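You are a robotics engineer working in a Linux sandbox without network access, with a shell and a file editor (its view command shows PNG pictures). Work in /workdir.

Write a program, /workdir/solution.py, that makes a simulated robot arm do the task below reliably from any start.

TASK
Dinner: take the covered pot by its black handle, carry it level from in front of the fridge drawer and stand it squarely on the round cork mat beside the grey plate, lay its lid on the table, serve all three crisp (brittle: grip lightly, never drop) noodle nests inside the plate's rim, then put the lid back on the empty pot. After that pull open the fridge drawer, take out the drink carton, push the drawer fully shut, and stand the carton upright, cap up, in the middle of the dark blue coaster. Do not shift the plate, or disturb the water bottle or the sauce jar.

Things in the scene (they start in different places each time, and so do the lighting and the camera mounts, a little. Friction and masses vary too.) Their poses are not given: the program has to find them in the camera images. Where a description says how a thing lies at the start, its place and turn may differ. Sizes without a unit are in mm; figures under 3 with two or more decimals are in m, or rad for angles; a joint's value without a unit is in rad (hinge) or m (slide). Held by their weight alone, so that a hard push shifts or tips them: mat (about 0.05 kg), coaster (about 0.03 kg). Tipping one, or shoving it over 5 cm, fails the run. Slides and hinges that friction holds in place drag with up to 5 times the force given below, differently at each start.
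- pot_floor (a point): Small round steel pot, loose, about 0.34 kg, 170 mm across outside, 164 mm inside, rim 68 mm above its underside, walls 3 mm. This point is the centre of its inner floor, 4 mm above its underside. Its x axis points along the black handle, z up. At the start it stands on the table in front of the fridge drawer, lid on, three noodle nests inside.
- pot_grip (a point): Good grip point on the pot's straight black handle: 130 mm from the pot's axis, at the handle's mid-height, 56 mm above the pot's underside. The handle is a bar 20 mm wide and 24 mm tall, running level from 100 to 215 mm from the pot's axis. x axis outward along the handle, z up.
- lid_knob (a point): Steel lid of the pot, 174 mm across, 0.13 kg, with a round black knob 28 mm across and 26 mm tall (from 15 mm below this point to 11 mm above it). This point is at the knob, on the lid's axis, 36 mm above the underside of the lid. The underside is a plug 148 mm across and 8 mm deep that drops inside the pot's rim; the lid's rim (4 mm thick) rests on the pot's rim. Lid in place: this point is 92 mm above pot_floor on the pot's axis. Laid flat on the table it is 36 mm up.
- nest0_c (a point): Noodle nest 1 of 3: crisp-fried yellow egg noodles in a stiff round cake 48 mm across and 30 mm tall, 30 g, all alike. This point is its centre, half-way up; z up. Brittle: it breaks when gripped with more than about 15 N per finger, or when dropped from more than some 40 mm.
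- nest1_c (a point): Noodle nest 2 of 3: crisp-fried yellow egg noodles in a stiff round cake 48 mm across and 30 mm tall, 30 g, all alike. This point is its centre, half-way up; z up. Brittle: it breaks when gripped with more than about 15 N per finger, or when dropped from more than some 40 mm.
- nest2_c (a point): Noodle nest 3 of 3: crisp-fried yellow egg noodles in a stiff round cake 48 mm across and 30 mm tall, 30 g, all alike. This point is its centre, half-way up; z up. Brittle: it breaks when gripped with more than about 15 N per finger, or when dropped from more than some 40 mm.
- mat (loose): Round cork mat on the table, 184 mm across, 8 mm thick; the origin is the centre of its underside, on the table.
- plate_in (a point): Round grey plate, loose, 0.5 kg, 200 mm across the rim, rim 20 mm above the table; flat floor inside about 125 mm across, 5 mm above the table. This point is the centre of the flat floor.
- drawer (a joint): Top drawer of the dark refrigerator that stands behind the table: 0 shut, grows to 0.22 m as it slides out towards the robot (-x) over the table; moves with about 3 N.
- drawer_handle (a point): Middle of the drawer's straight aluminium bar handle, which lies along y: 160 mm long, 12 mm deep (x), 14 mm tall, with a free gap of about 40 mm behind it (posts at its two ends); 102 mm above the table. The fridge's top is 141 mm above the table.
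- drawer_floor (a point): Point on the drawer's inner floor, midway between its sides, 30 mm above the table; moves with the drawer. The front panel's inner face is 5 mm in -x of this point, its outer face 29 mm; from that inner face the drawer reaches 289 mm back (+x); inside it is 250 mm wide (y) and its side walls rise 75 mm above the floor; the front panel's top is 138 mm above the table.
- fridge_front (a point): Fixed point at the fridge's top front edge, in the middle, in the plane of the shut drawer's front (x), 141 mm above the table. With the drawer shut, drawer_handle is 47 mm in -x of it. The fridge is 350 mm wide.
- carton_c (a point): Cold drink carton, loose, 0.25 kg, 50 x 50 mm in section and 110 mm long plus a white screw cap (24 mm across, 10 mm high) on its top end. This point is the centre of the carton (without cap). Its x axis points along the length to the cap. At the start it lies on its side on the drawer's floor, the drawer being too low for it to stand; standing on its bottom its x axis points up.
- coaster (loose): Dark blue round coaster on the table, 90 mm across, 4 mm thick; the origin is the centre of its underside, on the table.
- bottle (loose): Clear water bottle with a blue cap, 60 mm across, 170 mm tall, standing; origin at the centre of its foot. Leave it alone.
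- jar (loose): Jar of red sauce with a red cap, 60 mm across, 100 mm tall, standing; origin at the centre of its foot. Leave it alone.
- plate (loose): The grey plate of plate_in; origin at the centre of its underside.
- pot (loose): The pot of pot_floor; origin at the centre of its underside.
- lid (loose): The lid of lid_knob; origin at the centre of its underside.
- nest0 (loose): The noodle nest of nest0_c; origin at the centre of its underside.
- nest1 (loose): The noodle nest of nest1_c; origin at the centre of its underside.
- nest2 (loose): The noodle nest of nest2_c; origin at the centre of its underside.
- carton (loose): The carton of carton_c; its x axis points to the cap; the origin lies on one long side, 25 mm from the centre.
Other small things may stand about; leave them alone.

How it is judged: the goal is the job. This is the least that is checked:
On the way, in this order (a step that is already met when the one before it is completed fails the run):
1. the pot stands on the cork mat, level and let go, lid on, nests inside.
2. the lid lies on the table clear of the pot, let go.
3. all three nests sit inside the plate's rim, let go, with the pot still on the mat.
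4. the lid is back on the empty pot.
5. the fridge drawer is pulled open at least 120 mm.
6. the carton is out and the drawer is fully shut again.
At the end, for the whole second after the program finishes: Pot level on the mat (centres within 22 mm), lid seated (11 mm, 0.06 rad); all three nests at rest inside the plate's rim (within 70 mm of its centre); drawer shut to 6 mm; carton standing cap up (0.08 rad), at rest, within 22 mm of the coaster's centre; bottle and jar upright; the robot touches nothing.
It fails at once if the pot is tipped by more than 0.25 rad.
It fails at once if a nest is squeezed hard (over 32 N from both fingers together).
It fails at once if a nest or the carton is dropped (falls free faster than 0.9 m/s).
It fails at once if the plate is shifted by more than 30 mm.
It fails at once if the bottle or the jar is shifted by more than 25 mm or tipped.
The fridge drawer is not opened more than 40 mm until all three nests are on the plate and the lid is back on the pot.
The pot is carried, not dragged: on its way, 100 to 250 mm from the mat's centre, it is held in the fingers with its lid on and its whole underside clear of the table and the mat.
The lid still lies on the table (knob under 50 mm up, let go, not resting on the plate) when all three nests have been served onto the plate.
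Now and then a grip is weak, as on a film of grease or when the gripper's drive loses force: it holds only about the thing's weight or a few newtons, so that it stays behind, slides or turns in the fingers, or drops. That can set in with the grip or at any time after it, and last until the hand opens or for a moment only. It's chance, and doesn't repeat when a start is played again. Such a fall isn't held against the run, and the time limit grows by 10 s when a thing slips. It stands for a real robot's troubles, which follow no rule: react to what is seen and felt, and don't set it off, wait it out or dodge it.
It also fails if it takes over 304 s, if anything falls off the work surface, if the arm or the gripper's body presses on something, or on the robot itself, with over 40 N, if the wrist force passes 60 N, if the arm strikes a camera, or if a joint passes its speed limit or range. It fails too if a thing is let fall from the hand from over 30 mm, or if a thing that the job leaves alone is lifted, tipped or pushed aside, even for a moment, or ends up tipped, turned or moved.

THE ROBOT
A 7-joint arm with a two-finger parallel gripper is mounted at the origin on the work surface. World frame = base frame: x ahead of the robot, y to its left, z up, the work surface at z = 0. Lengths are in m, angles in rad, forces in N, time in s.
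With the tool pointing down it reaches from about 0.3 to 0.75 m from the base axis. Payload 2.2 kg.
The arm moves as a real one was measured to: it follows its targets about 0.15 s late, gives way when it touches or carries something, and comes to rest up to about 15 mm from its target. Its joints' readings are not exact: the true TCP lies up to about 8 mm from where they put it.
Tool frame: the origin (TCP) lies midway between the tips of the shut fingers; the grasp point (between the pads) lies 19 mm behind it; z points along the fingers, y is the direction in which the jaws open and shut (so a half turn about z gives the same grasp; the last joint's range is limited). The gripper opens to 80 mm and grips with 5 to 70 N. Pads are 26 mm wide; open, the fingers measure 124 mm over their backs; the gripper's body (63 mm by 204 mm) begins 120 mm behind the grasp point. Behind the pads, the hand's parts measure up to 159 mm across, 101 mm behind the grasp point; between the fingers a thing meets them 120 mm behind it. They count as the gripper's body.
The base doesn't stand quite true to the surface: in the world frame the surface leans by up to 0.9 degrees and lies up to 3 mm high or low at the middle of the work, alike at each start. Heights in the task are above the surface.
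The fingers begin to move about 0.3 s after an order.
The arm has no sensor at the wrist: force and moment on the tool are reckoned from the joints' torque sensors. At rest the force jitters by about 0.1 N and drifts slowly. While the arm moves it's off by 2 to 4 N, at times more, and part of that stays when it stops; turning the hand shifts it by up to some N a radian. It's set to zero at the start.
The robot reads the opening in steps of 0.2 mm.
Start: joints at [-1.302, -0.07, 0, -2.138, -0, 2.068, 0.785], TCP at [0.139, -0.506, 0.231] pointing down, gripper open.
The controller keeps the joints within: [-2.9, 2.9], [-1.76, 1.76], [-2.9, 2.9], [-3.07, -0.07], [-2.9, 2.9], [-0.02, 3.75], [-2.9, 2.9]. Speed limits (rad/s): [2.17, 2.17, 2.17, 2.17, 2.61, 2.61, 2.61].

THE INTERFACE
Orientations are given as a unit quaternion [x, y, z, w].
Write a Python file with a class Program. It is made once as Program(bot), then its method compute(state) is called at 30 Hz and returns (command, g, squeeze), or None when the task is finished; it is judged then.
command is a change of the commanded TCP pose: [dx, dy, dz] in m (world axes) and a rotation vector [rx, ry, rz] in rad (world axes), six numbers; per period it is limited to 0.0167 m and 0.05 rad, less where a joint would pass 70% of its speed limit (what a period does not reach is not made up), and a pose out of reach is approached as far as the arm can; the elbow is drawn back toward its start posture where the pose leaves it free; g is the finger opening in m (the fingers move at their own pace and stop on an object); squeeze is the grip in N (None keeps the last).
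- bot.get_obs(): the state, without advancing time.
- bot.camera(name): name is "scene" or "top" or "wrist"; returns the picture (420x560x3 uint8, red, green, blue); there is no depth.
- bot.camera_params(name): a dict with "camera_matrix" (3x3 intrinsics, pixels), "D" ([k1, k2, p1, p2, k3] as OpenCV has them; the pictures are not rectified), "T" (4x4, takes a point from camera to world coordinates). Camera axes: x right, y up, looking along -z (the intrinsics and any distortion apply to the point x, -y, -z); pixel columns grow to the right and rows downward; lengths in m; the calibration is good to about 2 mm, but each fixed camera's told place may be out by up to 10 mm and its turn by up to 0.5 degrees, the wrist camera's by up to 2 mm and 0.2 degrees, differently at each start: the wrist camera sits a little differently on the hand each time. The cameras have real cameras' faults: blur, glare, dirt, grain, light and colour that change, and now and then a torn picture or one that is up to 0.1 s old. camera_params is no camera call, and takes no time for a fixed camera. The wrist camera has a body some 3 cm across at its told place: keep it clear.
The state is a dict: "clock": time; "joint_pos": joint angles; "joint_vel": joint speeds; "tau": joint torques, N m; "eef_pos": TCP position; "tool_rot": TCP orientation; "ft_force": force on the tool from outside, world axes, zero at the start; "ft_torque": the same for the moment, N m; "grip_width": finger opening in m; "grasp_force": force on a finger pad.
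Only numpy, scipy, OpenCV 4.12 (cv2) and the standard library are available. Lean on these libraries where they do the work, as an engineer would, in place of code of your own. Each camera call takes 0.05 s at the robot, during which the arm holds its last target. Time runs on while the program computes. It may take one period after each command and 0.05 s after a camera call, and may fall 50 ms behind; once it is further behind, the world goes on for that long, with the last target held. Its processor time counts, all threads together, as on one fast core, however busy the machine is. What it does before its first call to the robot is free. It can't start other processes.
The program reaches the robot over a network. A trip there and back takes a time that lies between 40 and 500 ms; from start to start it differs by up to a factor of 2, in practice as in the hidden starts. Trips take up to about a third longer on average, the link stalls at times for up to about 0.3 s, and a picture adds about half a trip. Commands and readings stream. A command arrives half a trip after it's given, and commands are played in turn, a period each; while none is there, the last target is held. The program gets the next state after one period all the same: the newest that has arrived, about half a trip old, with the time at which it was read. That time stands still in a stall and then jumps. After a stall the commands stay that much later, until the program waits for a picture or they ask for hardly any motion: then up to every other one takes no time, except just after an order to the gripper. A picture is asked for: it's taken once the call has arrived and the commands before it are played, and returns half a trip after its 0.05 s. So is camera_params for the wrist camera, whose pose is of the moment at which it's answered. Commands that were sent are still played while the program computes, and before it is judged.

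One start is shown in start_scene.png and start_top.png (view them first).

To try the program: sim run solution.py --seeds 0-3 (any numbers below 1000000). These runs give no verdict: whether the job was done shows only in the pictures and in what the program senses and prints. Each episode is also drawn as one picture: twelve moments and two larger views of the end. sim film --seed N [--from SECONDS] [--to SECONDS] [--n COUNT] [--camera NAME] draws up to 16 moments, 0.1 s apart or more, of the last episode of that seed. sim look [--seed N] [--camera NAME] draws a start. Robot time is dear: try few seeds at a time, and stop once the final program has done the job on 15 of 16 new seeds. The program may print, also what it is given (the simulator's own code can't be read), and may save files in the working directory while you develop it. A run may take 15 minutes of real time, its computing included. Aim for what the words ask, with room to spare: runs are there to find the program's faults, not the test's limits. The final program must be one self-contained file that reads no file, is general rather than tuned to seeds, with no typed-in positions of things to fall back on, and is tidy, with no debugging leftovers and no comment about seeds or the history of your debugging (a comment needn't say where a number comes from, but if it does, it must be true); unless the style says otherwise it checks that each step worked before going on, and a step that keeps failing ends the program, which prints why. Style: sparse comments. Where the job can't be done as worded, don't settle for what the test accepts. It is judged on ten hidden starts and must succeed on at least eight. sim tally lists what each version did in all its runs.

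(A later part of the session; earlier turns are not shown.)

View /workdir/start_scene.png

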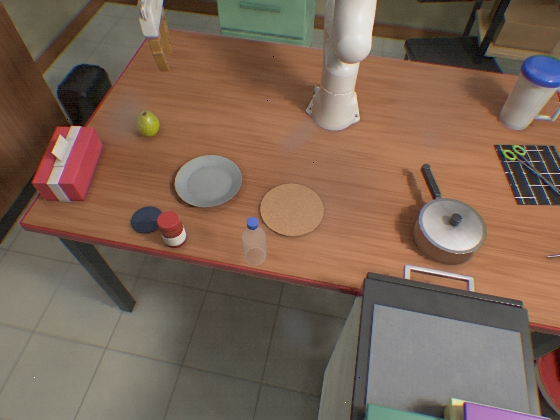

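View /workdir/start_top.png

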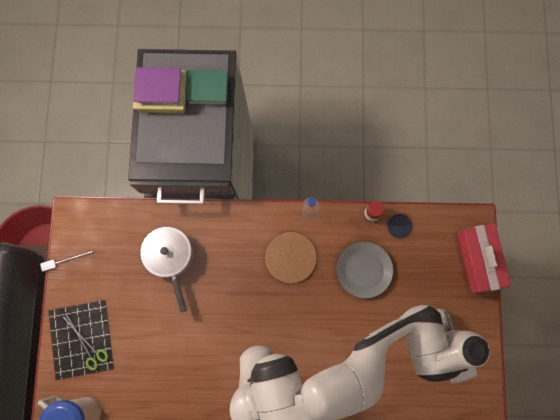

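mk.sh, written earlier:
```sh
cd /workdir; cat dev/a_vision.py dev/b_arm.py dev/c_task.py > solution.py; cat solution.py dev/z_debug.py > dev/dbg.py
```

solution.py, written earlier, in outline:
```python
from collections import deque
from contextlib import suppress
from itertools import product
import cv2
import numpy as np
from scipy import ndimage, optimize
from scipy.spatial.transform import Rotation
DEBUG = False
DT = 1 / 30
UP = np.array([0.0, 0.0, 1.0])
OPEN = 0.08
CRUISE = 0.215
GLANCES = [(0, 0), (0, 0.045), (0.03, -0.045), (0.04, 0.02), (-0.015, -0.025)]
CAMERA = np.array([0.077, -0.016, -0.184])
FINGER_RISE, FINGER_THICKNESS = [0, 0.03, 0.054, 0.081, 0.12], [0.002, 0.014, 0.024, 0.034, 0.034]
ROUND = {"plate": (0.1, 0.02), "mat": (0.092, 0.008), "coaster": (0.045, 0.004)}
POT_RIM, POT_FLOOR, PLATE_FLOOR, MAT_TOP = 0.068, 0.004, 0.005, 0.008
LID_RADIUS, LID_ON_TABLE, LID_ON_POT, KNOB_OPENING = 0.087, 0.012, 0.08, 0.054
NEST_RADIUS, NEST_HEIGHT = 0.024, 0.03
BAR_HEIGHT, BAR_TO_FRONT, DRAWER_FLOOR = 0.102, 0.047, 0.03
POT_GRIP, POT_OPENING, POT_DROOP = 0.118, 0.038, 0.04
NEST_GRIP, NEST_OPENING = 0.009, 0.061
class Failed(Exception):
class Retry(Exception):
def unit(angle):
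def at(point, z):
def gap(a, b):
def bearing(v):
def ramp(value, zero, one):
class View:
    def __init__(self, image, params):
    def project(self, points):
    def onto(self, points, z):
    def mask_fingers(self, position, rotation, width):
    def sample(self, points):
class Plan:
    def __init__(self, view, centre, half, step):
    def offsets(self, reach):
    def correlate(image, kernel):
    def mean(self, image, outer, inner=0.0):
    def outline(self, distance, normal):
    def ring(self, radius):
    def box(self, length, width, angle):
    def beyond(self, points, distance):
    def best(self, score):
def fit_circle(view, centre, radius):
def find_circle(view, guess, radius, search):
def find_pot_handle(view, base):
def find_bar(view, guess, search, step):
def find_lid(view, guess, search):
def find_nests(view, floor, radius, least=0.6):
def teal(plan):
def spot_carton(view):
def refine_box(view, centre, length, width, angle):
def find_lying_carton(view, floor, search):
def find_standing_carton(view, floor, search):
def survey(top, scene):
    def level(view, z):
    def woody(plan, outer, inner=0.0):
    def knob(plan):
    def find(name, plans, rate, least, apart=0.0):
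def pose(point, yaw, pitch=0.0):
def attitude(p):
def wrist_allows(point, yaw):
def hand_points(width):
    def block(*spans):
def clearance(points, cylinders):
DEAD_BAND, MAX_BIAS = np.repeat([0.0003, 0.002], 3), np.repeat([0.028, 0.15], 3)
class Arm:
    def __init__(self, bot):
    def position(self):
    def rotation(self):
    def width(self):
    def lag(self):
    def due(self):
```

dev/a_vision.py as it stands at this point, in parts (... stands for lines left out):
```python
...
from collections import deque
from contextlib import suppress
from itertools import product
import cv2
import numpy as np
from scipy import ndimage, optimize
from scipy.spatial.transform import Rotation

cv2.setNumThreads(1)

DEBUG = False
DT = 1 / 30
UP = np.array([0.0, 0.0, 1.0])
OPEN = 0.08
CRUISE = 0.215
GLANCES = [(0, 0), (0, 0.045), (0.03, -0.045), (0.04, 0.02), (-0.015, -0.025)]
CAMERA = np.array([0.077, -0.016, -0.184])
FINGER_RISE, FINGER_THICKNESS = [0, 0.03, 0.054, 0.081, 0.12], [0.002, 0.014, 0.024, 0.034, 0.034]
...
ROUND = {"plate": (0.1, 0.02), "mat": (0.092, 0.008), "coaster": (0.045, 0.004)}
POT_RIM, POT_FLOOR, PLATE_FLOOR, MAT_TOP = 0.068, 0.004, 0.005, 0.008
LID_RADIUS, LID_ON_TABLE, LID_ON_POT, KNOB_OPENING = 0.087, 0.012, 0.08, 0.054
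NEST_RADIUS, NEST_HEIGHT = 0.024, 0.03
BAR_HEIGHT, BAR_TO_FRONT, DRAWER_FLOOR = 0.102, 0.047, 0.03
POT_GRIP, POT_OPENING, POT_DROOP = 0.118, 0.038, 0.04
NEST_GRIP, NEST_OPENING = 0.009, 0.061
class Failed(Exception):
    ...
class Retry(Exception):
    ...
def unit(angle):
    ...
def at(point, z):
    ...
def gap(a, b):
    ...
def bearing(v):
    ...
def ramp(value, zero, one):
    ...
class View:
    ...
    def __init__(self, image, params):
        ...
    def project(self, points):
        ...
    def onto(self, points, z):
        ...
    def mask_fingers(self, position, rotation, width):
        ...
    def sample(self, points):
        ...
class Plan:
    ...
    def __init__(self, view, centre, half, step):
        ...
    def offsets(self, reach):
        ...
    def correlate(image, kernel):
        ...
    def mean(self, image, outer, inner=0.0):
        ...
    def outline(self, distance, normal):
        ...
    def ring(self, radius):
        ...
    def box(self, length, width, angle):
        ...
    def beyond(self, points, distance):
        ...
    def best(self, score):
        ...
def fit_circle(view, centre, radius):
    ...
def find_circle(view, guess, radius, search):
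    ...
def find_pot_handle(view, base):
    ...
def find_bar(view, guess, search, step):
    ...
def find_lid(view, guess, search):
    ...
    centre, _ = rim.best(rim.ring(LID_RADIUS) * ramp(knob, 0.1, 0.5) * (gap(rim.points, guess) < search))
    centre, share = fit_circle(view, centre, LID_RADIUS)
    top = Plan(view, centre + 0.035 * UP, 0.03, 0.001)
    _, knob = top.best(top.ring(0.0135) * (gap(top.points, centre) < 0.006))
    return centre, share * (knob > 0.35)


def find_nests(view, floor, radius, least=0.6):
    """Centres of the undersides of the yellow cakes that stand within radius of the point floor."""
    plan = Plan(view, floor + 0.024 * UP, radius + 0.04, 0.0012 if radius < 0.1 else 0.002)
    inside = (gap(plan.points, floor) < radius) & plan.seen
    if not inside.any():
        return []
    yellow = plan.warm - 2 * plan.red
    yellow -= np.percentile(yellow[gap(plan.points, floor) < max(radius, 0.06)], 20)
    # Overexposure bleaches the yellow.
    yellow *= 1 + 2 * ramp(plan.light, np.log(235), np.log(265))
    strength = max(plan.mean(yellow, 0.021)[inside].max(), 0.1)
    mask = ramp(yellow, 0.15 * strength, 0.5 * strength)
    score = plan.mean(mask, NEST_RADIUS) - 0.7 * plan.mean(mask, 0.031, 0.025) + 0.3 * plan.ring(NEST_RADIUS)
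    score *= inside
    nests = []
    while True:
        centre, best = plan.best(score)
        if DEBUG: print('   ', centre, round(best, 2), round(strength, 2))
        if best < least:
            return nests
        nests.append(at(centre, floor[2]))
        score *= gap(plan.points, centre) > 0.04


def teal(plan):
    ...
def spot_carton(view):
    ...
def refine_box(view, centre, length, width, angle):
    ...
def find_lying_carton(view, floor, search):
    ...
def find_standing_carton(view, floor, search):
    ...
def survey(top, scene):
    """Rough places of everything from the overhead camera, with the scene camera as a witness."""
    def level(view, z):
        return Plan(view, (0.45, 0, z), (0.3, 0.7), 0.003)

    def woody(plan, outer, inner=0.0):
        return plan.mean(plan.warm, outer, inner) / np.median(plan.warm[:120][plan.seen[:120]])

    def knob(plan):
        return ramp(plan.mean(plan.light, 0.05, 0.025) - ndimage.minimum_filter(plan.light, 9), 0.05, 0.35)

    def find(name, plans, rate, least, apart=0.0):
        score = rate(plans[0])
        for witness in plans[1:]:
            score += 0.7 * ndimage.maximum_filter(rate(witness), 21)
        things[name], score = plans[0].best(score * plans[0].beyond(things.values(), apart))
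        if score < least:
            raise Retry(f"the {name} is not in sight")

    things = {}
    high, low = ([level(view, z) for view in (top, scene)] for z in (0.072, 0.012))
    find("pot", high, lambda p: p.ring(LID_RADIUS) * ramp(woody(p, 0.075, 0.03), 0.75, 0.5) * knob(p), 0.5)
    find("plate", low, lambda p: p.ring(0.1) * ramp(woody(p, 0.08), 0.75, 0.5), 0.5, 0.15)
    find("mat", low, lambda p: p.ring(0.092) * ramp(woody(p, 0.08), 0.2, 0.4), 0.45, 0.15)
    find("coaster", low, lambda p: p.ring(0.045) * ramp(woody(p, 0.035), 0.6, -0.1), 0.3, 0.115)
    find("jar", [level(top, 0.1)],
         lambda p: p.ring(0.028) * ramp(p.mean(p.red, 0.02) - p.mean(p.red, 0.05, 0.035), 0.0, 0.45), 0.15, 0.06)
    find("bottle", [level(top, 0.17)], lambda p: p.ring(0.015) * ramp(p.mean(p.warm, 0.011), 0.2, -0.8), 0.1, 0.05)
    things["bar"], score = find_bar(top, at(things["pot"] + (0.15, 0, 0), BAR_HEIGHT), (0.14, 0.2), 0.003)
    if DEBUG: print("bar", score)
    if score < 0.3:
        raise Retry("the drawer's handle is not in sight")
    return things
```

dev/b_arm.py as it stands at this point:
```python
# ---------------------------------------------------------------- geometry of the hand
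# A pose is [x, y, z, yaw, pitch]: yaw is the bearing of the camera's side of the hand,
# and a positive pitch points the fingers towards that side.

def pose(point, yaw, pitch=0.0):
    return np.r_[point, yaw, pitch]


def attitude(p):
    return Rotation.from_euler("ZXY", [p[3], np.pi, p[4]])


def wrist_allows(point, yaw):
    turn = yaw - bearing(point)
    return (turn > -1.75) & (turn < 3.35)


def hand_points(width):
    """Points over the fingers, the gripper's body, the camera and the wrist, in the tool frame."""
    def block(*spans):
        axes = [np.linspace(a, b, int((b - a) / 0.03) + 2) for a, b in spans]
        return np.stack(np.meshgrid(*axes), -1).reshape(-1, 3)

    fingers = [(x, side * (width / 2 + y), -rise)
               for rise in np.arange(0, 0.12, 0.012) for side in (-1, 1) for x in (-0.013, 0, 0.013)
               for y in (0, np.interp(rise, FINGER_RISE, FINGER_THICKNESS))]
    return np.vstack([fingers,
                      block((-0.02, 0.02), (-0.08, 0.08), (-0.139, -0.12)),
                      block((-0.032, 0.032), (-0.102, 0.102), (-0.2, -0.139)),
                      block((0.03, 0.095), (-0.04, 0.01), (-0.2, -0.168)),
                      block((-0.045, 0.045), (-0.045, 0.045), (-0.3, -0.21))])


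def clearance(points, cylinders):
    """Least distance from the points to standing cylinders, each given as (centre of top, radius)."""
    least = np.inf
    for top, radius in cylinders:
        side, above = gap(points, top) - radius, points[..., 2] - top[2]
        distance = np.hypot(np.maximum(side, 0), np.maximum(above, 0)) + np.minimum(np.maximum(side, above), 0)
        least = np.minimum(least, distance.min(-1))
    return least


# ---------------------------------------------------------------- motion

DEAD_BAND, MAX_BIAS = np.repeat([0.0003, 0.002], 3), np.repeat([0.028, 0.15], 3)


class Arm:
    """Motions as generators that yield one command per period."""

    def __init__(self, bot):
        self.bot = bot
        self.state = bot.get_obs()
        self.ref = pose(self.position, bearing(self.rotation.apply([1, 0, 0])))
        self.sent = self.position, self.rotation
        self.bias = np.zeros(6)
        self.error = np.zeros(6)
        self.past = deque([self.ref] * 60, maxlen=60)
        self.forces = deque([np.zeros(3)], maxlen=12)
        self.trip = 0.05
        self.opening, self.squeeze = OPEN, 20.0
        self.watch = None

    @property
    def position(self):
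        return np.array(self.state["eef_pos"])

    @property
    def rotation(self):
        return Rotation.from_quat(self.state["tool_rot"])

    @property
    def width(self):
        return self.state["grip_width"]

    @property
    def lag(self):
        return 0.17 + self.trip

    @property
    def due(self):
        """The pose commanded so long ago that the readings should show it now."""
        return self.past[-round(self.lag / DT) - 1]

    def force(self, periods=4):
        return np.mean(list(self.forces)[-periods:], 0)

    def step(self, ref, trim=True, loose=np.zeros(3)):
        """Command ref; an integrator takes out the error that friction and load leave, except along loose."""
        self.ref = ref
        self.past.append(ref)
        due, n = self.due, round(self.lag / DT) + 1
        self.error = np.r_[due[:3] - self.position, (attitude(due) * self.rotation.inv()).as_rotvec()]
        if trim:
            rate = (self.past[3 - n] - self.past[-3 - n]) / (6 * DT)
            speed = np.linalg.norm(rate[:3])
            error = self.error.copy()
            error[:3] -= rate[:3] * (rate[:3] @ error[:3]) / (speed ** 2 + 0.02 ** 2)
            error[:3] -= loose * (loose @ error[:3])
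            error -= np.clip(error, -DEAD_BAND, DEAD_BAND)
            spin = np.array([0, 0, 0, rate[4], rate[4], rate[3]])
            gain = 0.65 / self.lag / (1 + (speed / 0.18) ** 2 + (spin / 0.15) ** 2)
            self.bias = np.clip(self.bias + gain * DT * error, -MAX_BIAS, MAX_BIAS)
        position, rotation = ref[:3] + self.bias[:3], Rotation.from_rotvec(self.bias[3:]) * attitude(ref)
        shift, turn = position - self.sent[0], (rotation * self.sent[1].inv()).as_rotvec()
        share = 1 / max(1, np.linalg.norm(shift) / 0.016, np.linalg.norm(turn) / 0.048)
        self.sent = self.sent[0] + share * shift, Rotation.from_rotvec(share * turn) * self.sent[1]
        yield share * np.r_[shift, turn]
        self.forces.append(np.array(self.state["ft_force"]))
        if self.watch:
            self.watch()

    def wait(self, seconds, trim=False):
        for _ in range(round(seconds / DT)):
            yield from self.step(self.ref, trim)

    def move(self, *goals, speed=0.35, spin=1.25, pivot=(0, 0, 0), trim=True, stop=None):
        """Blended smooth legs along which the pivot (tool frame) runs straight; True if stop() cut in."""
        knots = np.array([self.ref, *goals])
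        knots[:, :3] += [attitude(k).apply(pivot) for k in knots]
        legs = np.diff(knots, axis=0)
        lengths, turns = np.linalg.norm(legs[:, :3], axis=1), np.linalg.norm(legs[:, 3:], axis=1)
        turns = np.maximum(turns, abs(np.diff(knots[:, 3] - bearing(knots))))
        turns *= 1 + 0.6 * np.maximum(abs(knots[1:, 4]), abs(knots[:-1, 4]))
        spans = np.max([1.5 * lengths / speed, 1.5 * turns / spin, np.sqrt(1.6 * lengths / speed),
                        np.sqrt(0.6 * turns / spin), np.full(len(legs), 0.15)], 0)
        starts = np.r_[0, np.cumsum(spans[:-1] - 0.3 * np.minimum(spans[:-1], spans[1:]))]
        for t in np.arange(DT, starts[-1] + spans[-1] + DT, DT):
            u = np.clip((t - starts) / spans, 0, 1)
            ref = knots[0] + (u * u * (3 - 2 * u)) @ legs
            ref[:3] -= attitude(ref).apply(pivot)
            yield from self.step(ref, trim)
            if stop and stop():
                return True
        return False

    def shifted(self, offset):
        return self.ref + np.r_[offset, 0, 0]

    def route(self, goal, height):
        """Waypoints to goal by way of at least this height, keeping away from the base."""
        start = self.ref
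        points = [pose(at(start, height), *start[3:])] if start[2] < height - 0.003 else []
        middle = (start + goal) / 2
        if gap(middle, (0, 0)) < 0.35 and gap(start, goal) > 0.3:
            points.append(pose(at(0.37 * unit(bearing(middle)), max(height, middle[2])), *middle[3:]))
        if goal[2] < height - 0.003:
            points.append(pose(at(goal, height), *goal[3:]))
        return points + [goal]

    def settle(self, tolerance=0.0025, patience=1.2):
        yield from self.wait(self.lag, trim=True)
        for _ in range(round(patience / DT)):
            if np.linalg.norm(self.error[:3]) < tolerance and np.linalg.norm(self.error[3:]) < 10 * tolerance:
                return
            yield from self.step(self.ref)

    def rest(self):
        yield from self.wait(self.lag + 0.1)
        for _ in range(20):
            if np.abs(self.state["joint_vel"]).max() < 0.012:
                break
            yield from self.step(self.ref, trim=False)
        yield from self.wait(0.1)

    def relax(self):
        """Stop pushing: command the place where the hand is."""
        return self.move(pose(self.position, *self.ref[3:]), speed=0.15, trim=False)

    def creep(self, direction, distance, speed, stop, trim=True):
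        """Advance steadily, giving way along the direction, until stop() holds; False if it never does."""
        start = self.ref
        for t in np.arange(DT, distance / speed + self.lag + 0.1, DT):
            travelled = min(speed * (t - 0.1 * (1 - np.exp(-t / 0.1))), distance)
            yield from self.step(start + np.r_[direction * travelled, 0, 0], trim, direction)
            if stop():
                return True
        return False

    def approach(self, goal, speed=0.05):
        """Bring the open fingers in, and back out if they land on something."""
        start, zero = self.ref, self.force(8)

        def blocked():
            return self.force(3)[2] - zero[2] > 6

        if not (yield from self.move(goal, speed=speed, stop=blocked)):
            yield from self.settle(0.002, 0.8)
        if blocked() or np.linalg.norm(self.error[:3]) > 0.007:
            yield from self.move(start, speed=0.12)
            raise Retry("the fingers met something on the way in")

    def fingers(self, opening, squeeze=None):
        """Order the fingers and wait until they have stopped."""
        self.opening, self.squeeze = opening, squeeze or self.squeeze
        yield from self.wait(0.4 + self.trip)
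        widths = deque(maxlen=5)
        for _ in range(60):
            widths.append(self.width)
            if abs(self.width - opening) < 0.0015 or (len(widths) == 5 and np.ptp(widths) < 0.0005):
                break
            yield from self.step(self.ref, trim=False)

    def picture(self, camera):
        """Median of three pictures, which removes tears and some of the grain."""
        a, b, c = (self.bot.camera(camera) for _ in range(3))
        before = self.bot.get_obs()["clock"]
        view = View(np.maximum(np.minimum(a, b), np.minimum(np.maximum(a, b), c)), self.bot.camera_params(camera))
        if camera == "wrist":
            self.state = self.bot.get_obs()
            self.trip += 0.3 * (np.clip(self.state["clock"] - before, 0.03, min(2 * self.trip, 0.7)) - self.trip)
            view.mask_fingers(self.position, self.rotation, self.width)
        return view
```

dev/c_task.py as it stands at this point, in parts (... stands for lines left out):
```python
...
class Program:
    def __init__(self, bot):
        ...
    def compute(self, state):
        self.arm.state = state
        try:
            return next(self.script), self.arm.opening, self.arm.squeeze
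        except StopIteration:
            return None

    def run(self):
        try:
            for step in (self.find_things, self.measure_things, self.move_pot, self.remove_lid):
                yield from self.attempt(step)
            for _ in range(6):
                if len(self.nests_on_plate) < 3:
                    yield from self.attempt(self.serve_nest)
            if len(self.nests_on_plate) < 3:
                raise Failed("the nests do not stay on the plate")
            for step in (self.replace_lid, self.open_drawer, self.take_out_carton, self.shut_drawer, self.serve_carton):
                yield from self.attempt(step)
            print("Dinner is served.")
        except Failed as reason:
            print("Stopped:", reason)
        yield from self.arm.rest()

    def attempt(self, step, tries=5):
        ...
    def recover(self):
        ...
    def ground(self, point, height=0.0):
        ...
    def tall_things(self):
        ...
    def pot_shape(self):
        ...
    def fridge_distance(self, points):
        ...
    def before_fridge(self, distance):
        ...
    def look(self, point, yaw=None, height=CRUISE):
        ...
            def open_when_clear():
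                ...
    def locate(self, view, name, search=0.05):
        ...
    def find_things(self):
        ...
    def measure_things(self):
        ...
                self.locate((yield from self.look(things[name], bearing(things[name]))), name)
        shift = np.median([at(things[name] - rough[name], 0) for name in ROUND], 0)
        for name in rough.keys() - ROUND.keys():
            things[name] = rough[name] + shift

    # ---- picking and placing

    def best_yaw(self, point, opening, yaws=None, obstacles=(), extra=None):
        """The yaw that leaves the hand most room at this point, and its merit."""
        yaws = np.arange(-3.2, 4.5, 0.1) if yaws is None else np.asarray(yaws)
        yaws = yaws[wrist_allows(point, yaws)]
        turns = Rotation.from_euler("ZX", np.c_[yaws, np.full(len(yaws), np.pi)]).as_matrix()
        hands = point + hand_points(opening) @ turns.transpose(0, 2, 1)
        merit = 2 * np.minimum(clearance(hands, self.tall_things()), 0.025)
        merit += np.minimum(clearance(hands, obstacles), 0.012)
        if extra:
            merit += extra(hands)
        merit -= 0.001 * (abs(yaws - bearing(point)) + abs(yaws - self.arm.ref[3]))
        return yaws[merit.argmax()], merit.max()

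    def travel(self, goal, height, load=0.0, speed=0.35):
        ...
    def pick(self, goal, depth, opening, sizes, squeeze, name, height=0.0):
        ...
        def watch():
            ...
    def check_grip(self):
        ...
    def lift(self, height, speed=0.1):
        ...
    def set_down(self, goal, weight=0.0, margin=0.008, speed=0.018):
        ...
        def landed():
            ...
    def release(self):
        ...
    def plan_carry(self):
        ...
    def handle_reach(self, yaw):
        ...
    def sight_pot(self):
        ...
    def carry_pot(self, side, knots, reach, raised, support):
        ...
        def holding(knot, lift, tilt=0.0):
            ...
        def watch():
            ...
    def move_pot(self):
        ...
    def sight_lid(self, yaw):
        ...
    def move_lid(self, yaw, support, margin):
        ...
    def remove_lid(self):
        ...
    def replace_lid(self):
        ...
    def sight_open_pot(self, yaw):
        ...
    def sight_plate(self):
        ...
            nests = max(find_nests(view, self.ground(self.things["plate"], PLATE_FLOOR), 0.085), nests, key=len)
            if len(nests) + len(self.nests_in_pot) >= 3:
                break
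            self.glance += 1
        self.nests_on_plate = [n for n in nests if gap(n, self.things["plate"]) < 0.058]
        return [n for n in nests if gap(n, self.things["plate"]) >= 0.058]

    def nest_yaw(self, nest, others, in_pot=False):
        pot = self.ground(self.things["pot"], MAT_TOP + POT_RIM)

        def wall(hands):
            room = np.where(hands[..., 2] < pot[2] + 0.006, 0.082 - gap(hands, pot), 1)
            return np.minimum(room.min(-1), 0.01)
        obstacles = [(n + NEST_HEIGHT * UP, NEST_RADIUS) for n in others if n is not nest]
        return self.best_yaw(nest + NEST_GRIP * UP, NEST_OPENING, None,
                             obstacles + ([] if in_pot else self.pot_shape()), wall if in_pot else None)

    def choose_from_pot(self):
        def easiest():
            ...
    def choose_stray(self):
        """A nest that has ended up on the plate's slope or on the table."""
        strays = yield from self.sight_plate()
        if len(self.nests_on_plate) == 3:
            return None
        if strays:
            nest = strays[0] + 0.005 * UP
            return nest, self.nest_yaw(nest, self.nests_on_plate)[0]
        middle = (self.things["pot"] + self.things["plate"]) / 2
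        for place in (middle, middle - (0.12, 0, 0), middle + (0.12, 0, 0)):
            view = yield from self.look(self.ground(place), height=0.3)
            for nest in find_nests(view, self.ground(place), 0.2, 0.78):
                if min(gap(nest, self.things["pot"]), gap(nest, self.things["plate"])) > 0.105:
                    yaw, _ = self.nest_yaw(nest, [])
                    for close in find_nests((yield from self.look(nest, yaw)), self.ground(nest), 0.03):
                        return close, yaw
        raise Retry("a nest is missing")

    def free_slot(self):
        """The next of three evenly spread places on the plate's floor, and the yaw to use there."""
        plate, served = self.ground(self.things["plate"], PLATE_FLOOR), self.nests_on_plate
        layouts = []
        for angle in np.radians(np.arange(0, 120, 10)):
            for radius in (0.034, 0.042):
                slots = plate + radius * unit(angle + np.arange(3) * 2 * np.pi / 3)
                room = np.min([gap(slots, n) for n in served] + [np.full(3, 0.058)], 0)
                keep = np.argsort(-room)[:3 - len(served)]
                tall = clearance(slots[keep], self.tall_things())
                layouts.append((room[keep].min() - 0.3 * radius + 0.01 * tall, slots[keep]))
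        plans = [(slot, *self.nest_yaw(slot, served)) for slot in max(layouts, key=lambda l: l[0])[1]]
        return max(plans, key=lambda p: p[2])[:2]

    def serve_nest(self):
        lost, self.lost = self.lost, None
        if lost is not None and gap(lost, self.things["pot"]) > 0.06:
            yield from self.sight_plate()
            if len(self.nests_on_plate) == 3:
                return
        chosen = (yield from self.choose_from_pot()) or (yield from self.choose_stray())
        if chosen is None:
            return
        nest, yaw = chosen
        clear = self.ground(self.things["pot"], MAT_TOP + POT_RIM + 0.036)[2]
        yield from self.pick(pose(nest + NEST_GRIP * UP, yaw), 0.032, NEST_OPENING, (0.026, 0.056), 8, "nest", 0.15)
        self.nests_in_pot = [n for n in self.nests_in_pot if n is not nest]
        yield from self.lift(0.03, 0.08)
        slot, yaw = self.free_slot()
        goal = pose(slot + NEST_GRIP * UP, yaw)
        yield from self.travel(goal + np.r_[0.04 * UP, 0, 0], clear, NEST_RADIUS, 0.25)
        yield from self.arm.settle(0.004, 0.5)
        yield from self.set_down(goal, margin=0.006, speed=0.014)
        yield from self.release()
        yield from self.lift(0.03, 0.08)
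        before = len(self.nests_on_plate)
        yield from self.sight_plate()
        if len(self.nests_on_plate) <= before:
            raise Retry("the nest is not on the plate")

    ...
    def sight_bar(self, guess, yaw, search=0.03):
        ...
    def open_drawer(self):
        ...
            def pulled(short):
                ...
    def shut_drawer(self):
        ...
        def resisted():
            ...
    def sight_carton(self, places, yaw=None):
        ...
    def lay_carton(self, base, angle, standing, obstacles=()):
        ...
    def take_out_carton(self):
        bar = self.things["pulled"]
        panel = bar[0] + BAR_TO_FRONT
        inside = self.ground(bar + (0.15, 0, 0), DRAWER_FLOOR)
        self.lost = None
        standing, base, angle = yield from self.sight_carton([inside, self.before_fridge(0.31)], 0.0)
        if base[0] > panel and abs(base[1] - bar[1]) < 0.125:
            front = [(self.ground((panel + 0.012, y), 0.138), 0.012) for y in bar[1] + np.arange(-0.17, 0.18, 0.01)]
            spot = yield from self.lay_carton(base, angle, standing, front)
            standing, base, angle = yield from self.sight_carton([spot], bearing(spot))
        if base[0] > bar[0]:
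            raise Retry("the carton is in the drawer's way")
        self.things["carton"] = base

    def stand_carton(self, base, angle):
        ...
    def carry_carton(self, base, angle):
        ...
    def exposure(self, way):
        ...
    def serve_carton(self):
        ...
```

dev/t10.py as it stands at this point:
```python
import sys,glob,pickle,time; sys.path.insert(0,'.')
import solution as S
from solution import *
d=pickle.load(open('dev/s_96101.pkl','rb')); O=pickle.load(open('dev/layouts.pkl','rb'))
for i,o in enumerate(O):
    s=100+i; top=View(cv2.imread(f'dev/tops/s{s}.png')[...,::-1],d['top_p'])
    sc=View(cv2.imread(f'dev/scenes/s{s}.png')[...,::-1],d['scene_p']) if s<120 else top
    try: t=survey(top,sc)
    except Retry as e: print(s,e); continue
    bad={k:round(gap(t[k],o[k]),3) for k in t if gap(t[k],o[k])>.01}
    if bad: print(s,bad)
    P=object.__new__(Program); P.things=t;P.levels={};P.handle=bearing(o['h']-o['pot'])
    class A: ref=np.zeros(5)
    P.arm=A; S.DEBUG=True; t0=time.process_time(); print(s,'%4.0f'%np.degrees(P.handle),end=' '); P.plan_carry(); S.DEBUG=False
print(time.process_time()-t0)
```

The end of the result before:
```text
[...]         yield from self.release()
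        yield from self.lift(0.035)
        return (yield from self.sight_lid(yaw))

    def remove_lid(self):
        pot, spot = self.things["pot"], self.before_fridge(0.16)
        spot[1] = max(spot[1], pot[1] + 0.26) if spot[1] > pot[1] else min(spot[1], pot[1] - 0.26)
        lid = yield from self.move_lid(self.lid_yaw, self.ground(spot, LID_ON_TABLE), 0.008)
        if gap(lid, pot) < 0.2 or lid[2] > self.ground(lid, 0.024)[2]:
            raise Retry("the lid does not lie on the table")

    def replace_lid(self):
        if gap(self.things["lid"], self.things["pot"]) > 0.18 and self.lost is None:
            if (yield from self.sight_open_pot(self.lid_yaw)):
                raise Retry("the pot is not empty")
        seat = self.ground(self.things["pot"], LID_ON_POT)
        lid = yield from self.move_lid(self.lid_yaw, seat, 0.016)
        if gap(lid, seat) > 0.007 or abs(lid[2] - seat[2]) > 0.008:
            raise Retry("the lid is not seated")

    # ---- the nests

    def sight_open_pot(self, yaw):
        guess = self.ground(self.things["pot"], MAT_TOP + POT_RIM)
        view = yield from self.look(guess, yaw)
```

```bash
cd /workdir && cat > /tmp/p.py <<'EOF'
def sub(f, a, b):
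    s = open(f).read(); assert s.count(a) == 1, (f, a, s.count(a)); open(f, 'w').write(s.replace(a, b))
A, B, C = 'dev/a_vision.py', 'dev/b_arm.py', 'dev/c_task.py'
sub(A, "DEBUG = False\n", "")
sub(A, "        if DEBUG: print('   ', centre, round(best, 2), round(strength, 2))\n", "")
sub(A, '    if DEBUG: print("bar", score)\n', "")
s = open(C).read(); s = ''.join(l for l in s.splitlines(True) if 'if DEBUG' not in l); open(C, 'w').write(s)

# stalls
sub(B, "        self.trip = 0.05\n", "        self.trip, self.stalled, self.late = 0.05, 0.0, 0.0\n")
sub(B, "        return 0.17 + self.trip\n", "        return 0.17 + self.trip + self.late\n")
sub(B, '''    def force(self, periods=4):''', '''    def update(self, state):
        """Take a reading; a stall of the link leaves the commands late until the hand is still."""
        self.stalled = 0.0 if state["clock"] > self.state["clock"] else self.stalled + DT
        if np.array_equal(self.past[-1], self.past[-2]):
            self.late -= DT / 3
        self.late = np.clip(max(self.late, self.stalled), 0, 0.6)
        self.state = state

    def force(self, periods=4):''')
sub(B, "        if trim:\n            rate", "        if trim and not self.stalled:\n            rate")
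sub(B, '''        yield from self.wait(0.4 + self.trip)
        widths = deque(maxlen=5)
        for _ in range(60):
            widths.append(self.width)
            if abs(self.width - opening) < 0.0015 or (len(widths) == 5 and np.ptp(widths) < 0.0005):
                break
''', '''        start, widths = self.width, deque(maxlen=5)
        yield from self.wait(0.4 + self.trip)
        for _ in range(60):
            if not self.stalled and abs(self.width - start) > 0.002:
                widths.append(self.width)
            if abs(self.width - opening) < 0.0015 or (len(widths) == 5 and np.ptp(widths) < 0.0005):
                break
''')
sub(B, '''        before = self.bot.get_obs()["clock"]
''', '''        before, self.late = self.bot.get_obs()["clock"], 0.0
''')
sub(C, "        self.arm.state = state\n", "        self.arm.update(state)\n")

# leaning grasp at the pot's wall
sub(C, '''yaws=None, obstacles=(), extra=None):''', '''yaws=None, obstacles=(), extra=None, pitch=0.0):''')
sub(C, '''        turns = Rotation.from_euler("ZX", np.c_[yaws, np.full(len(yaws), np.pi)]).as_matrix()
''', '''        turns = Rotation.from_euler("ZXY", [(yaw, np.pi, pitch) for yaw in yaws]).as_matrix()
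''')
s = open(C).read()
i, j = s.index("    def nest_yaw("), s.index("    def free_slot(")
s = s[:i] + '''    def nest_grasp(self, nest, others, pitch=0.0, in_pot=False):
        """The best pose of the hand round a nest at this place, and its merit."""
        pot = self.ground(self.things["pot"], MAT_TOP + POT_RIM)

        def wall(hands):
            room = np.where(hands[..., 2] < pot[2] + 0.006, 0.082 - gap(hands, pot), 1)
            return np.minimum(room.min(-1), 0.01)
        obstacles = [(n + NEST_HEIGHT * UP, NEST_RADIUS) for n in others if n is not nest]
        obstacles += [] if in_pot else self.pot_shape()
        point = nest + (NEST_GRIP + 0.008 * abs(pitch)) * UP
        yaw, merit = self.best_yaw(point, NEST_OPENING, None, obstacles, wall if in_pot else None, pitch)
        return pose(point, yaw, pitch), merit

    def choose_from_pot(self):
        """The grasp of the nest with most room; the hand leans inwards for one that lies against the wall."""
        def easiest():
            plans = [self.nest_grasp(n, self.nests_in_pot, pitch, True) for n in self.nests_in_pot
                     for pitch in ((0.0,) if gap(n, self.things["pot"]) < 0.045 else (0.25, -0.25))]
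            return max(plans, key=lambda p: p[1])[0]

        yaw = easiest()[3] if self.nests_in_pot else self.lid_yaw
        for _ in range(2):
            if not (yield from self.sight_open_pot(yaw)):
                return None
            grasp = easiest()
            yaw = grasp[3]
            if abs(yaw - self.arm.ref[3]) < 0.7:
                break
        return grasp

    def choose_stray(self):
        """The grasp of a nest that has ended up on the plate's slope or on the table."""
        things = self.things
        strays = yield from self.sight_plate()
        if len(self.nests_on_plate) == 3:
            return None
        if strays:
            return self.nest_grasp(strays[0] + 0.005 * UP, self.nests_on_plate)[0]
        middle = (things["pot"] + things["plate"]) / 2
        for place in (things.get("nest", middle), middle - (0.12, 0, 0), middle + (0.12, 0, 0)):
            view = yield from self.look(self.ground(place), height=0.3)
            for nest in find_nests(view, self.ground(place), 0.2, 0.78):
                if min(gap(nest, things["pot"]), gap(nest, things["plate"])) > 0.105:
                    view = yield from self.look(nest, self.nest_grasp(nest, [])[0][3])
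                    for close in find_nests(view, self.ground(nest), 0.03, 0.45):
                        return self.nest_grasp(close, [])[0]
        raise Retry("a nest is missing")

''' + s[j:]
open(C, 'w').write(s)
sub(C, '''    def free_slot(self):
        """The next of three evenly spread places on the plate's floor, and the yaw to use there."""''',
'''    def free_slot(self, pitch):
        """The hand's pose at the next of three evenly spread places on the plate's floor."""''')
sub(C, '''        plans = [(slot, *self.nest_yaw(slot, served)) for slot in max(layouts, key=lambda l: l[0])[1]]
        return max(plans, key=lambda p: p[2])[:2]
''', '''        plans = [self.nest_grasp(slot, served, pitch) for slot in max(layouts, key=lambda o: o[0])[1]]
        return max(plans, key=lambda p: p[1])[0]
''')
sub(C, '''> 0.06:
            yield from self.sight_plate()''', '''> 0.06:
            self.things["nest"] = lost
            yield from self.sight_plate()''')
sub(C, '''        chosen = (yield from self.choose_from_pot()) or (yield from self.choose_stray())
        if chosen is None:
            return
        nest, yaw = chosen
''', '''        grasp = yield from self.choose_from_pot()
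        if grasp is None:
            grasp = yield from self.choose_stray()
        if grasp is None:
            return
''')
sub(C, "self.pick(pose(nest + NEST_GRIP * UP, yaw), 0.032", "self.pick(grasp, 0.032")
sub(C, "if n is not nest]\n        yield from self.lift(0.03, 0.08)\n        slot, yaw = self.free_slot()\n        goal = pose(slot + NEST_GRIP * UP, yaw)\n",
       "if gap(n, grasp) > NEST_RADIUS]\n        yield from self.lift(0.03, 0.08)\n        goal = self.free_slot(grasp[4])\n")

# pot shoved while serving
sub(C, '''            for step in (self.replace_lid, self.open_drawer, self.take_out_carton, self.shut_drawer, self.serve_carton):
''', '''            yield from self.attempt(self.replace_lid)
            if gap(self.things["pot"], self.things["mat"]) > 0.015:
                yield from self.attempt(self.move_pot)
            for step in (self.open_drawer, self.take_out_carton, self.shut_drawer, self.serve_carton):
''')
# carton on the table before the drawer is no obstacle to shutting it
sub(C, "        if base[0] > panel and abs(base[1] - bar[1]) < 0.125:\n", "        if base[0] > panel:\n")
sub(C, "        if base[0] > bar[0]:\n            raise Retry(\"the carton is in the drawer's way\")",
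       "        if base[0] > panel:\n            raise Retry(\"the carton is still in the drawer\")")
EOF
python3 /tmp/p.py && sh dev/mk.sh
cat > dev/t11.py <<'EOF'
import sys,glob,pickle,time; sys.path.insert(0,'.')
from solution import *
O=pickle.load(open('dev/layouts.pkl','rb'))
print(O[0].keys())
for i,o in enumerate(O):
    P=object.__new__(Program); P.things={k:at(v,0) for k,v in o.items()};P.levels={};P.handle=bearing(o['h']-o['pot'])
    class A: ref=np.zeros(5)
    P.arm=A; side,kn=P.plan_carry(); r=P.handle_reach(P.handle+side)
    print(100+i,'h %4.0f side %4.0f reach %.0f  bar-pot %.0f pot-mat %.0f'%(np.degrees(P.handle),np.degrees(side),r*1e3,(o['bar'][0]-o['pot'][0])*1e3,gap(o['pot'],o['mat'])*1e3), '***' if r>.12 else '')
EOF
python3 dev/t11.py; python3 - <<'EOF'
import pickle,glob,numpy as np
np.set_printoptions(precision=0,suppress=True)
for f in glob.glob('/workdir/dev/logs/*.pkl'):
    log,pics,ev=pickle.load(open(f,'rb'))
    c=np.array([l[0]['clock'] for l in log]); d=np.diff(c)
    rs=[]
    for t,e in ev:
        if e[0]=='find_nests' and len(e[2])>1 and e[2][1]==0.068: rs.append([round(1e3*np.linalg.norm(n[:2]-e[2][0][:2])) for n in e[3]])
    print(f[-10:],len(c),'repeats',(d<=0).sum(),rs[:1])
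EOF
```

```text
dict_keys(['pot', 'plate', 'mat', 'coaster', 'jar', 'bottle', 'bar', 'h'])
100 h  -46 side    0 reach 151  bar-pot 129 pot-mat 285 ***
101 h   85 side    0 reach 118  bar-pot 138 pot-mat 339 
102 h  -64 side  180 reach 118  bar-pot 156 pot-mat 402 
103 h  -67 side    0 reach 118  bar-pot 135 pot-mat 327 
104 h -111 side  180 reach 118  bar-pot 132 pot-mat 328 
105 h  -71 side    0 reach 118  bar-pot 141 pot-mat 315 
106 h  -55 side    0 reach 118  bar-pot 138 pot-mat 339 
107 h  -56 side  180 reach 118  bar-pot 138 pot-mat 296 
108 h  -90 side  180 reach 118  bar-pot 105 pot-mat 307 
109 h  -38 side    0 reach 118  bar-pot 150 pot-mat 210 
110 h -132 side  180 reach 118  bar-pot 138 pot-mat 313 
111 h  -66 side    0 reach 151  bar-pot 93 pot-mat 299 ***
112 h   62 side    0 reach 118  bar-pot 141 pot-mat 233 
113 h  -69 side    0 reach 118  bar-pot 159 pot-mat 318 
114 h   33 side    0 reach 118  bar-pot 204 pot-mat 308 
115 h  170 side -180 reach 118  bar-pot 189 pot-mat 603 
116 h  -15 side    0 reach 118  bar-pot 237 pot-mat 289 
117 h  -42 side    0 reach 118  bar-pot 231 pot-mat 345 
118 h -102 side  180 reach 118  bar-pot 120 pot-mat 283 
119 h  -73 side  180 reach 118  bar-pot 225 pot-mat 439 
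120 h -127 side  180 reach 118  bar-pot 144 pot-mat 452 
121 h  -69 side  180 reach 118  bar-pot 99 pot-mat 278 
122 h -128 side  180 reach 118  bar-pot 159 pot-mat 337 
123 h  -63 side  180 reach 118  bar-pot 171 pot-mat 375 
124 h  -66 side    0 reach 118  bar-pot 141 pot-mat 255 
125 h -105 side  180 reach 118  bar-pot 111 pot-mat 208 
126 h -124 side  180 reach 118  bar-pot 141 pot-mat 387 
127 h  -72 side  180 reach 118  bar-pot 108 pot-mat 213 
128 h  -78 side  180 reach 118  bar-pot 123 pot-mat 346 
129 h -131 side  180 reach 118  bar-pot 111 pot-mat 412 
130 h -129 side  180 reach 118  bar-pot 126 pot-mat 387 
131 h  -37 side    0 reach 118  bar-pot 165 pot-mat 262 
132 h   88 side    0 reach 118  bar-pot 84 pot-mat 243 
133 h   65 side    0 reach 118  bar-pot 156 pot-mat 262 
134 h  166 side -180 reach 118  bar-pot 174 pot-mat 273 
135 h  -91 side  180 reach 118  bar-pot 192 pot-mat 366 
136 h -115 side  180 reach 118  bar-pot 123 pot-mat 255 
137 h  -40 side    0 reach 118  bar-pot 138 pot-mat 298 
138 h  -66 side  180 reach 118  bar-pot 189 pot-mat 335 
139 h  178 side -180 reach 118  bar-pot 135 pot-mat 370 
140 h -141 side  180 reach 118  bar-pot 150 pot-mat 315 
141 h  -67 side    0 reach 118  bar-pot 153 pot-mat 321 
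142 h  -96 side  180 reach 118  bar-pot 159 pot-mat 220 
143 h   38 side    0 reach 118  bar-pot 225 pot-mat 367 
144 h -137 side  180 reach 118  bar-pot 141 pot-mat 407 
145 h  -95 side  180 reach 118  bar-pot 180 pot-mat 309 
146 h  -79 side  180 reach 118  bar-pot 135 pot-mat 217 
147 h  -98 side  180 reach 118  bar-pot 204 pot-mat 278 
148 h  -88 side  180 reach 118  bar-pot 147 pot-mat 252 
149 h  -78 side  180 reach 118  bar-pot 126 pot-mat 239 
150 h  -88 side  180 reach 118  bar-pot 129 pot-mat 443 
151 h -104 side  180 reach 118  bar-pot 111 pot-mat 394 
152 h  -58 side  180 reach 118  bar-pot 123 pot-mat 368 
153 h  -48 side    0 reach 118  bar-pot 192 pot-mat 372 
154 h -143 side  180 reach 118  bar-pot 162 pot-mat 423 
155 h  -97 side  180 reach 118  bar-pot 117 pot-mat 298 
156 h   78 side    0 reach 118  bar-pot 78 pot-mat 227 
157 h   50 side    0 reach 118  bar-pot 150 pot-mat 228 
158 h  -64 side  180 reach 118  bar-pot 108 pot-mat 265 
159 h -126 side  180 reach 118  bar-pot 141 pot-mat 396 
160 h   58 side    0 reach 118  bar-pot 135 pot-mat 285 
161 h -170 side  180 reach 118  bar-pot 129 pot-mat 282 
162 h  -19 side  180 reach 118  bar-pot 153 pot-mat 219 
163 h -124 side  180 reach 118  bar-pot 168 pot-mat 369 
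164 h  -78 side  180 reach 118  bar-pot 126 pot-mat 339 
165 h -106 side  180 reach 118  bar-pot 117 pot-mat 342 
166 h  -82 side    0 reach 118  bar-pot 186 pot-mat 240 
167 h -111 side  180 reach 118  bar-pot 120 pot-mat 408 
168 h   51 side    0 reach 118  bar-pot 144 pot-mat 282 
169 h  -40 side  180 reach 118  bar-pot 108 pot-mat 219 
/34143.pkl 5421 repeats 10 [[40, 35, 40]]
/29405.pkl 7596 repeats 10 [[39, 36, 38]]
/10589.pkl 5483 repeats 1 [[40, 39, 41]]
/18944.pkl 5357 repeats 1 [[46, 35, 37]]
/54027.pkl 7031 repeats 9 [[38, 41, 41]]
/25969.pkl 6352 repeats 6 [[38, 45, 41]]
s/9814.pkl 7231 repeats 6 [[11, 56, 54]]
/58906.pkl 6087 repeats 0 [[41, 41, 43]]
/28329.pkl 6330 repeats 0 [[42, 43, 40]]
```

```bash
cd /workdir && sed -i 's/self.things\["pot"\]) < 0.045 else/self.things["pot"]) < 0.048 else/' dev/c_task.py && sh dev/mk.sh && F=$(grep ^FAULTS dev/fA.py | cut -d= -f2); echo $F; (cat dev/dbg.py; echo "FAULTS=$F"; cat dev/y_fault.py) > dev/fA.py
(sim run dev/fA.py --seeds 121 > /tmp/a.txt 2>&1 &  sim run dev/dbg.py --seeds 200-202 > /tmp/b.txt 2>&1; wait); cat /tmp/a.txt /tmp/b.txt
```

```text
[('move_pot',1,3.2,'weak'),('serve_nest',1,2.0,'drop'),('take_out_carton',1,1.0,'drop')]
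seed 121: ran (266.78 s, 4.02 s of it while the program computed)
  peaks (forces smoothed over 0.04 s; joint_speed as a share of its limit): {'wrist_N': 30.07, 'joint_speed': 0.57}
  printed:
    0.0 >> find_things
    0.0 >> measure_things
    0.0 tag 9814
    10.5 >> move_pot
    18.8   pick pot's handle [0.546 0.185 0.041 1.868 0.   ] err [-0.8 -0.7  0.1] w 17.6 f 69.8
    18.8   FAULT armed ('move_pot', 1, 3.2, 'weak')
    22.5 move_pot: the pot has sunk in the fingers
    31.2 move_pot: the pot is not where it should be
    38.4   pick pot's handle [0.475 0.041 0.046 1.388 0.   ] err [-1.1  0.1  0.8] w 17.6 f 69.9
    45.5   down dz -7.0 dxy [ 0.5 -0.2]
    50.6 >> remove_lid
    55.5   pick lid's knob [0.457 0.021 0.095 0.1   0.   ] err [-0.9 -0.1 -1.8] w 24.8 f 40.0
    60.6   down dz 2.1 dxy [ 2.1 -1.1]
    64.3 >> serve_nest
    70.7   pick nest [0.509 0.038 0.026 0.3   0.25 ] err [-0.8 -0.2 -1.3] w 46.1 f 8.0
    70.7   FAULT armed ('serve_nest', 1, 2.0, 'drop')
    73.8 serve_nest: the nest slipped out
    87.7   pick nest [ 0.467  0.022  0.024 -1.2    0.   ] err [-0.3  1.   0.2] w 46.2 f 8.0
    95.2   down dz -1.0 dxy [1.9 0.3]
    100.8 >> serve_nest
    107.8   pick nest [ 0.453  0.069  0.026 -1.4   -0.25 ] err [ 0.3  0.4 -0.1] w 45.9 f 8.0
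    115.3   down dz -1.1 dxy [-0.4  0.4]
    120.6 >> serve_nest
    139.7   pick nest [ 0.402 -0.177  0.01  -0.8    0.   ] err [-1.3  0.7  1.1] w 46.2 f 8.0
    145.9   down dz -0.7 dxy [0.3 0.5]
    149.7 >> replace_lid
    160.8   pick lid's knob [0.452 0.3   0.029 0.1   0.   ] err [-0.3 -0.6  0.5] w 25.0 f 40.0
    166.4   down dz -1.1 dxy [ 2.6 -1.7]
    169.8 >> open_drawer
    178.2   pick drawer's handle [0.596 0.299 0.093 1.571 0.   ] err [0.4 0.4 0.8] w 9.8 f 39.9
    182.9 >> take_out_carton
    191.5   pick carton [ 0.548  0.304  0.049 -0.079  0.   ] err [-0.4 -0.8 -0. ] w 48.3 f 35.0
    191.5   FAULT armed ('take_out_carton', 1, 1.0, 'drop')
    193.6 take_out_carton: the carton slipped out
    203.9   pick carton [ 0.533  0.244  0.049 -0.995  0.   ] err [ 1.8 -2.6  3.2] w 48.5 f 34.9
    210.8   down dz -3.2 dxy [1.5 2.1]
    214.7 >> shut_drawer
    224.6 >> serve_carton
    232.9   pick carton [ 0.286  0.293  0.025  0.794 -0.8  ] err [ 0.3 -0.1 -0.7] w 48.2 f 44.9
    242.2   down dz 4.5 dxy [-1.6 -0.7]
    252.5   pick carton [0.411 0.303 0.083 0.393 0.   ] err [-0.7 -0.1 -0.2] w 48.2 f 40.0
    260.8   down dz 0.3 dxy [-2.   2.2]
    264.6 Dinner is served.
    265.1 end; trip 0.056 wall 900 levels [np.float64(-0.4), np.float64(2.6), np.float64(5.3)]
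seed 121 drawn, picture: /workdir/pics/film_19_121.png
1 run
seed 200: ran (193.37 s, 2.97 s of it while the program computed)
  peaks (forces smoothed over 0.04 s; joint_speed as a share of its limit): {'wrist_N': 33.82, 'joint_speed': 0.55}
  printed:
    0.0 >> find_things
    0.0 >> measure_things
    0.0 tag 85821
    9.1 >> move_pot
    16.8   pick pot's handle [0.404 0.2   0.039 1.204 0.   ] err [-1.3 -0.2  0.7] w 17.6 f 69.8
    25.4   down dz -0.2 dxy [ 1.8 -0.6]
    29.3 >> remove_lid
    33.6   pick lid's knob [ 0.445 -0.067  0.092 -0.1    0.   ] err [ 0.4 -0.2 -1.9] w 25.0 f 40.0
    39.1   down dz 2.6 dxy [ 2.  -0.6]
    43.2 >> serve_nest
    50.1   pick nest [ 0.411 -0.08   0.021  0.3    0.   ] err [ 0.3 -0.3 -0.2] w 46.2 f 8.0
    55.4   down dz 0.5 dxy [0.5 0. ]
    58.9 >> serve_nest
    65.7   pick nest [ 0.476 -0.09   0.021 -0.6    0.   ] err [ 0.2  0.1 -0.2] w 46.2 f 8.0
    71.1   down dz -0.2 dxy [ 1.5 -1. ]
    74.7 >> serve_nest
    82.1   pick nest [ 0.448 -0.032  0.021 -1.6    0.   ] err [ 0.7  0.7 -0. ] w 46.2 f 8.0
    86.6   down dz 28.0 dxy [ 2.9 -1.1]
    90.1 >> replace_lid
    100.0   pick lid's knob [ 0.439  0.315  0.027 -0.1    0.   ] err [-2.9  0.8  0.6] w 25.0 f 40.0
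    106.0   down dz -1.4 dxy [ 1.8 -0.2]
    109.3 >> open_drawer
    116.7   pick drawer's handle [0.594 0.312 0.091 1.571 0.   ] err [-2.2  0.4  0.1] w 9.8 f 40.0
    121.5 >> take_out_carton
    129.4   pick carton [0.534 0.319 0.047 0.    0.   ] err [-0.2 -0.8  0.2] w 48.3 f 35.0
    134.9   down dz -1.7 dxy [1.6 1.7]
    138.6 >> shut_drawer
    148.8 >> serve_carton
    159.9   pick carton [ 0.282  0.305  0.023  0.846 -0.8  ] err [ 0.5  0.3 -0.4] w 48.2 f 44.9
    168.8   down dz 5.5 dxy [-1.5 -0.7]
    179.1   pick carton [0.407 0.314 0.081 0.419 0.   ] err [-0.6 -0.1 -0.1] w 48.2 f 40.0
    187.6   down dz 0.5 dxy [-2.6  3.5]
    191.2 Dinner is served.
    191.7 end; trip 0.050 wall 628 levels [np.float64(-1.5), np.float64(-0.3), np.float64(3.5)]
seed 201: ran (220.82 s, 3.27 s of it while the program computed)
  peaks (forces smoothed over 0.04 s; joint_speed as a share of its limit): {'wrist_N': 31.78, 'joint_speed': 0.54}
  printed:
    0.0 >> find_things
    0.0 >> measure_things
    0.0 tag 26410
    9.8 >> move_pot
    16.6   pick pot's handle [ 0.356  0.326  0.04  -0.044  0.   ] err [-1.9 -0.5 -0.4] w 17.6 f 69.8
    24.2   down dz 3.0 dxy [1.1 2.5]
    28.3 >> remove_lid
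    31.9   pick lid's knob [ 0.449 -0.001  0.093 -0.5    0.   ] err [-0.1 -0.3 -1.4] w 23.4 f 40.0
    37.1   down dz 1.5 dxy [ 1.8 -1.3]
    40.6 >> serve_nest
    46.8   pick nest [ 0.42   0.022  0.022 -0.7    0.   ] err [-0.1 -0.2 -1.6] w 46.2 f 8.0
    52.9   down dz 1.5 dxy [1.  1.5]
    56.3 >> serve_nest
    63.2   pick nest [0.488 0.017 0.022 0.5   0.   ] err [-0.9  0.4 -0.9] w 46.2 f 8.0
    68.9   down dz 0.3 dxy [ 0.9 -0.5]
    72.3 >> serve_nest
    79.5 serve_nest: the fingers met something on the way in
    86.2 serve_nest: the fingers met something on the way in
    93.8   pick nest [ 0.452 -0.061  0.022 -1.2    0.   ] err [-0.8  1.8  3.3] w 46.4 f 8.0
    101.1   down dz -2.0 dxy [-0.3  1.2]
    104.8 >> replace_lid
    114.5   pick lid's knob [ 0.445  0.309  0.027 -0.5    0.   ] err [-3.   0.4  0.5] w 23.4 f 40.0
    120.3   down dz -1.3 dxy [3.2 0.3]
    123.8 >> move_pot
    129.5   pick pot's handle [ 0.347  0.048  0.044 -0.62   0.   ] err [-1.1 -1.3  0.2] w 16.3 f 70.0
    134.8   down dz -0.2 dxy [1.4 1. ]
    138.3 >> open_drawer
    146.7   pick drawer's handle [0.599 0.306 0.091 1.571 0.   ] err [-1.3 -0.2  0.1] w 8.5 f 40.0
    151.6 >> take_out_carton
    159.2   pick carton [ 0.547  0.319  0.047 -0.349  0.   ] err [-0.7 -0.9  0.1] w 48.3 f 34.9
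    164.9   down dz -1.7 dxy [1.6 1.6]
    168.5 >> shut_drawer
    178.7 >> serve_carton
    188.1   pick carton [ 0.287  0.296  0.023  0.82  -0.8  ] err [0.7 0.3 0.1] w 48.0 f 45.0
    197.3   down dz 4.3 dxy [-1.7 -0.7]
    207.4   pick carton [0.413 0.306 0.081 0.419 0.   ] err [-0.6 -0.2 -0.4] w 48.2 f 40.0
    215.2   down dz 4.5 dxy [ 0.6 -0.6]
    218.7 Dinner is served.
    219.2 end; trip 0.039 wall 718 levels [np.float64(-1.1), np.float64(-0.2), np.float64(3.9)]
seed 202: ran (203.77 s, 2.83 s of it while the program computed)
  peaks (forces smoothed over 0.04 s; joint_speed as a share of its limit): {'wrist_N': 28.24, 'joint_speed': 0.62}
  printed:
    0.0 >> find_things
    0.0 >> measure_things
    0.0 tag 12351
    9.7 >> move_pot
    17.2   pick pot's handle [ 0.547  0.098  0.039 -1.274 -0.   ] err [-1.4  1.1  0.1] w 17.6 f 70.0
    26.2   down dz 2.0 dxy [-0.5 -1.1]
    30.1 >> remove_lid
    34.2   pick lid's knob [ 0.485 -0.006  0.093  0.1    0.   ] err [-0.3 -0.4 -0.2] w 25.0 f 40.0
    39.6   down dz 0.4 dxy [ 1.9 -0.8]
    43.3 >> serve_nest
    53.5   pick nest [ 0.459  0.02   0.022 -0.8    0.   ] err [-0.9  0.   0.7] w 46.4 f 8.0
    59.4   down dz 2.7 dxy [1.2 0.8]
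    63.0 >> serve_nest
    71.0   pick nest [ 0.479 -0.049  0.022 -1.4    0.   ] err [0.  1.4 2.1] w 46.4 f 8.0
    76.7   down dz 0.8 dxy [ 1.2 -0.9]
    80.2 >> serve_nest
    86.0 serve_nest: the fingers met something on the way in
    92.4   pick nest [ 0.53   0.002  0.022 -0.4    0.   ] err [ 0.4 -1.5  4.6] w 46.4 f 8.2
    99.0   down dz -4.9 dxy [ 1.5 -0.6]
    102.8 >> replace_lid
    113.5   pick lid's knob [0.441 0.311 0.027 0.1   0.   ] err [-0.5 -0.6  0.6] w 23.4 f 40.0
    119.2   down dz -1.2 dxy [1.5 0.1]
    122.6 >> open_drawer
    129.7   pick drawer's handle [0.59  0.303 0.091 1.571 0.   ] err [-1.   0.  -0.1] w 8.5 f 40.0
    134.5 >> take_out_carton
    142.3   pick carton [0.538 0.294 0.047 0.026 0.   ] err [-1.2 -0.3  0.2] w 48.3 f 35.0
    147.9   down dz -1.3 dxy [1.7 1.7]
    151.6 >> shut_drawer
    161.6 >> serve_carton
    170.3   pick carton [ 0.279  0.293  0.023  0.82  -0.8  ] err [ 0.1 -0.2 -0.8] w 48.0 f 45.0
    179.5   down dz 2.9 dxy [-2. -1.]
    189.7   pick carton [0.402 0.302 0.081 0.393 0.   ] err [-0.6 -0.3 -0.1] w 48.2 f 40.0
    198.0   down dz 0.4 dxy [-2.6  3.1]
    201.7 Dinner is served.
    202.2 end; trip 0.050 wall 679 levels [np.float64(-1.4), np.float64(0.7), np.float64(3.1)]
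seed 200 drawn, picture: /workdir/pics/film_22_200.png
seed 201 drawn, picture: /workdir/pics/film_22_201.png
seed 202 drawn, picture: /workdir/pics/film_22_202.png
3 run
```

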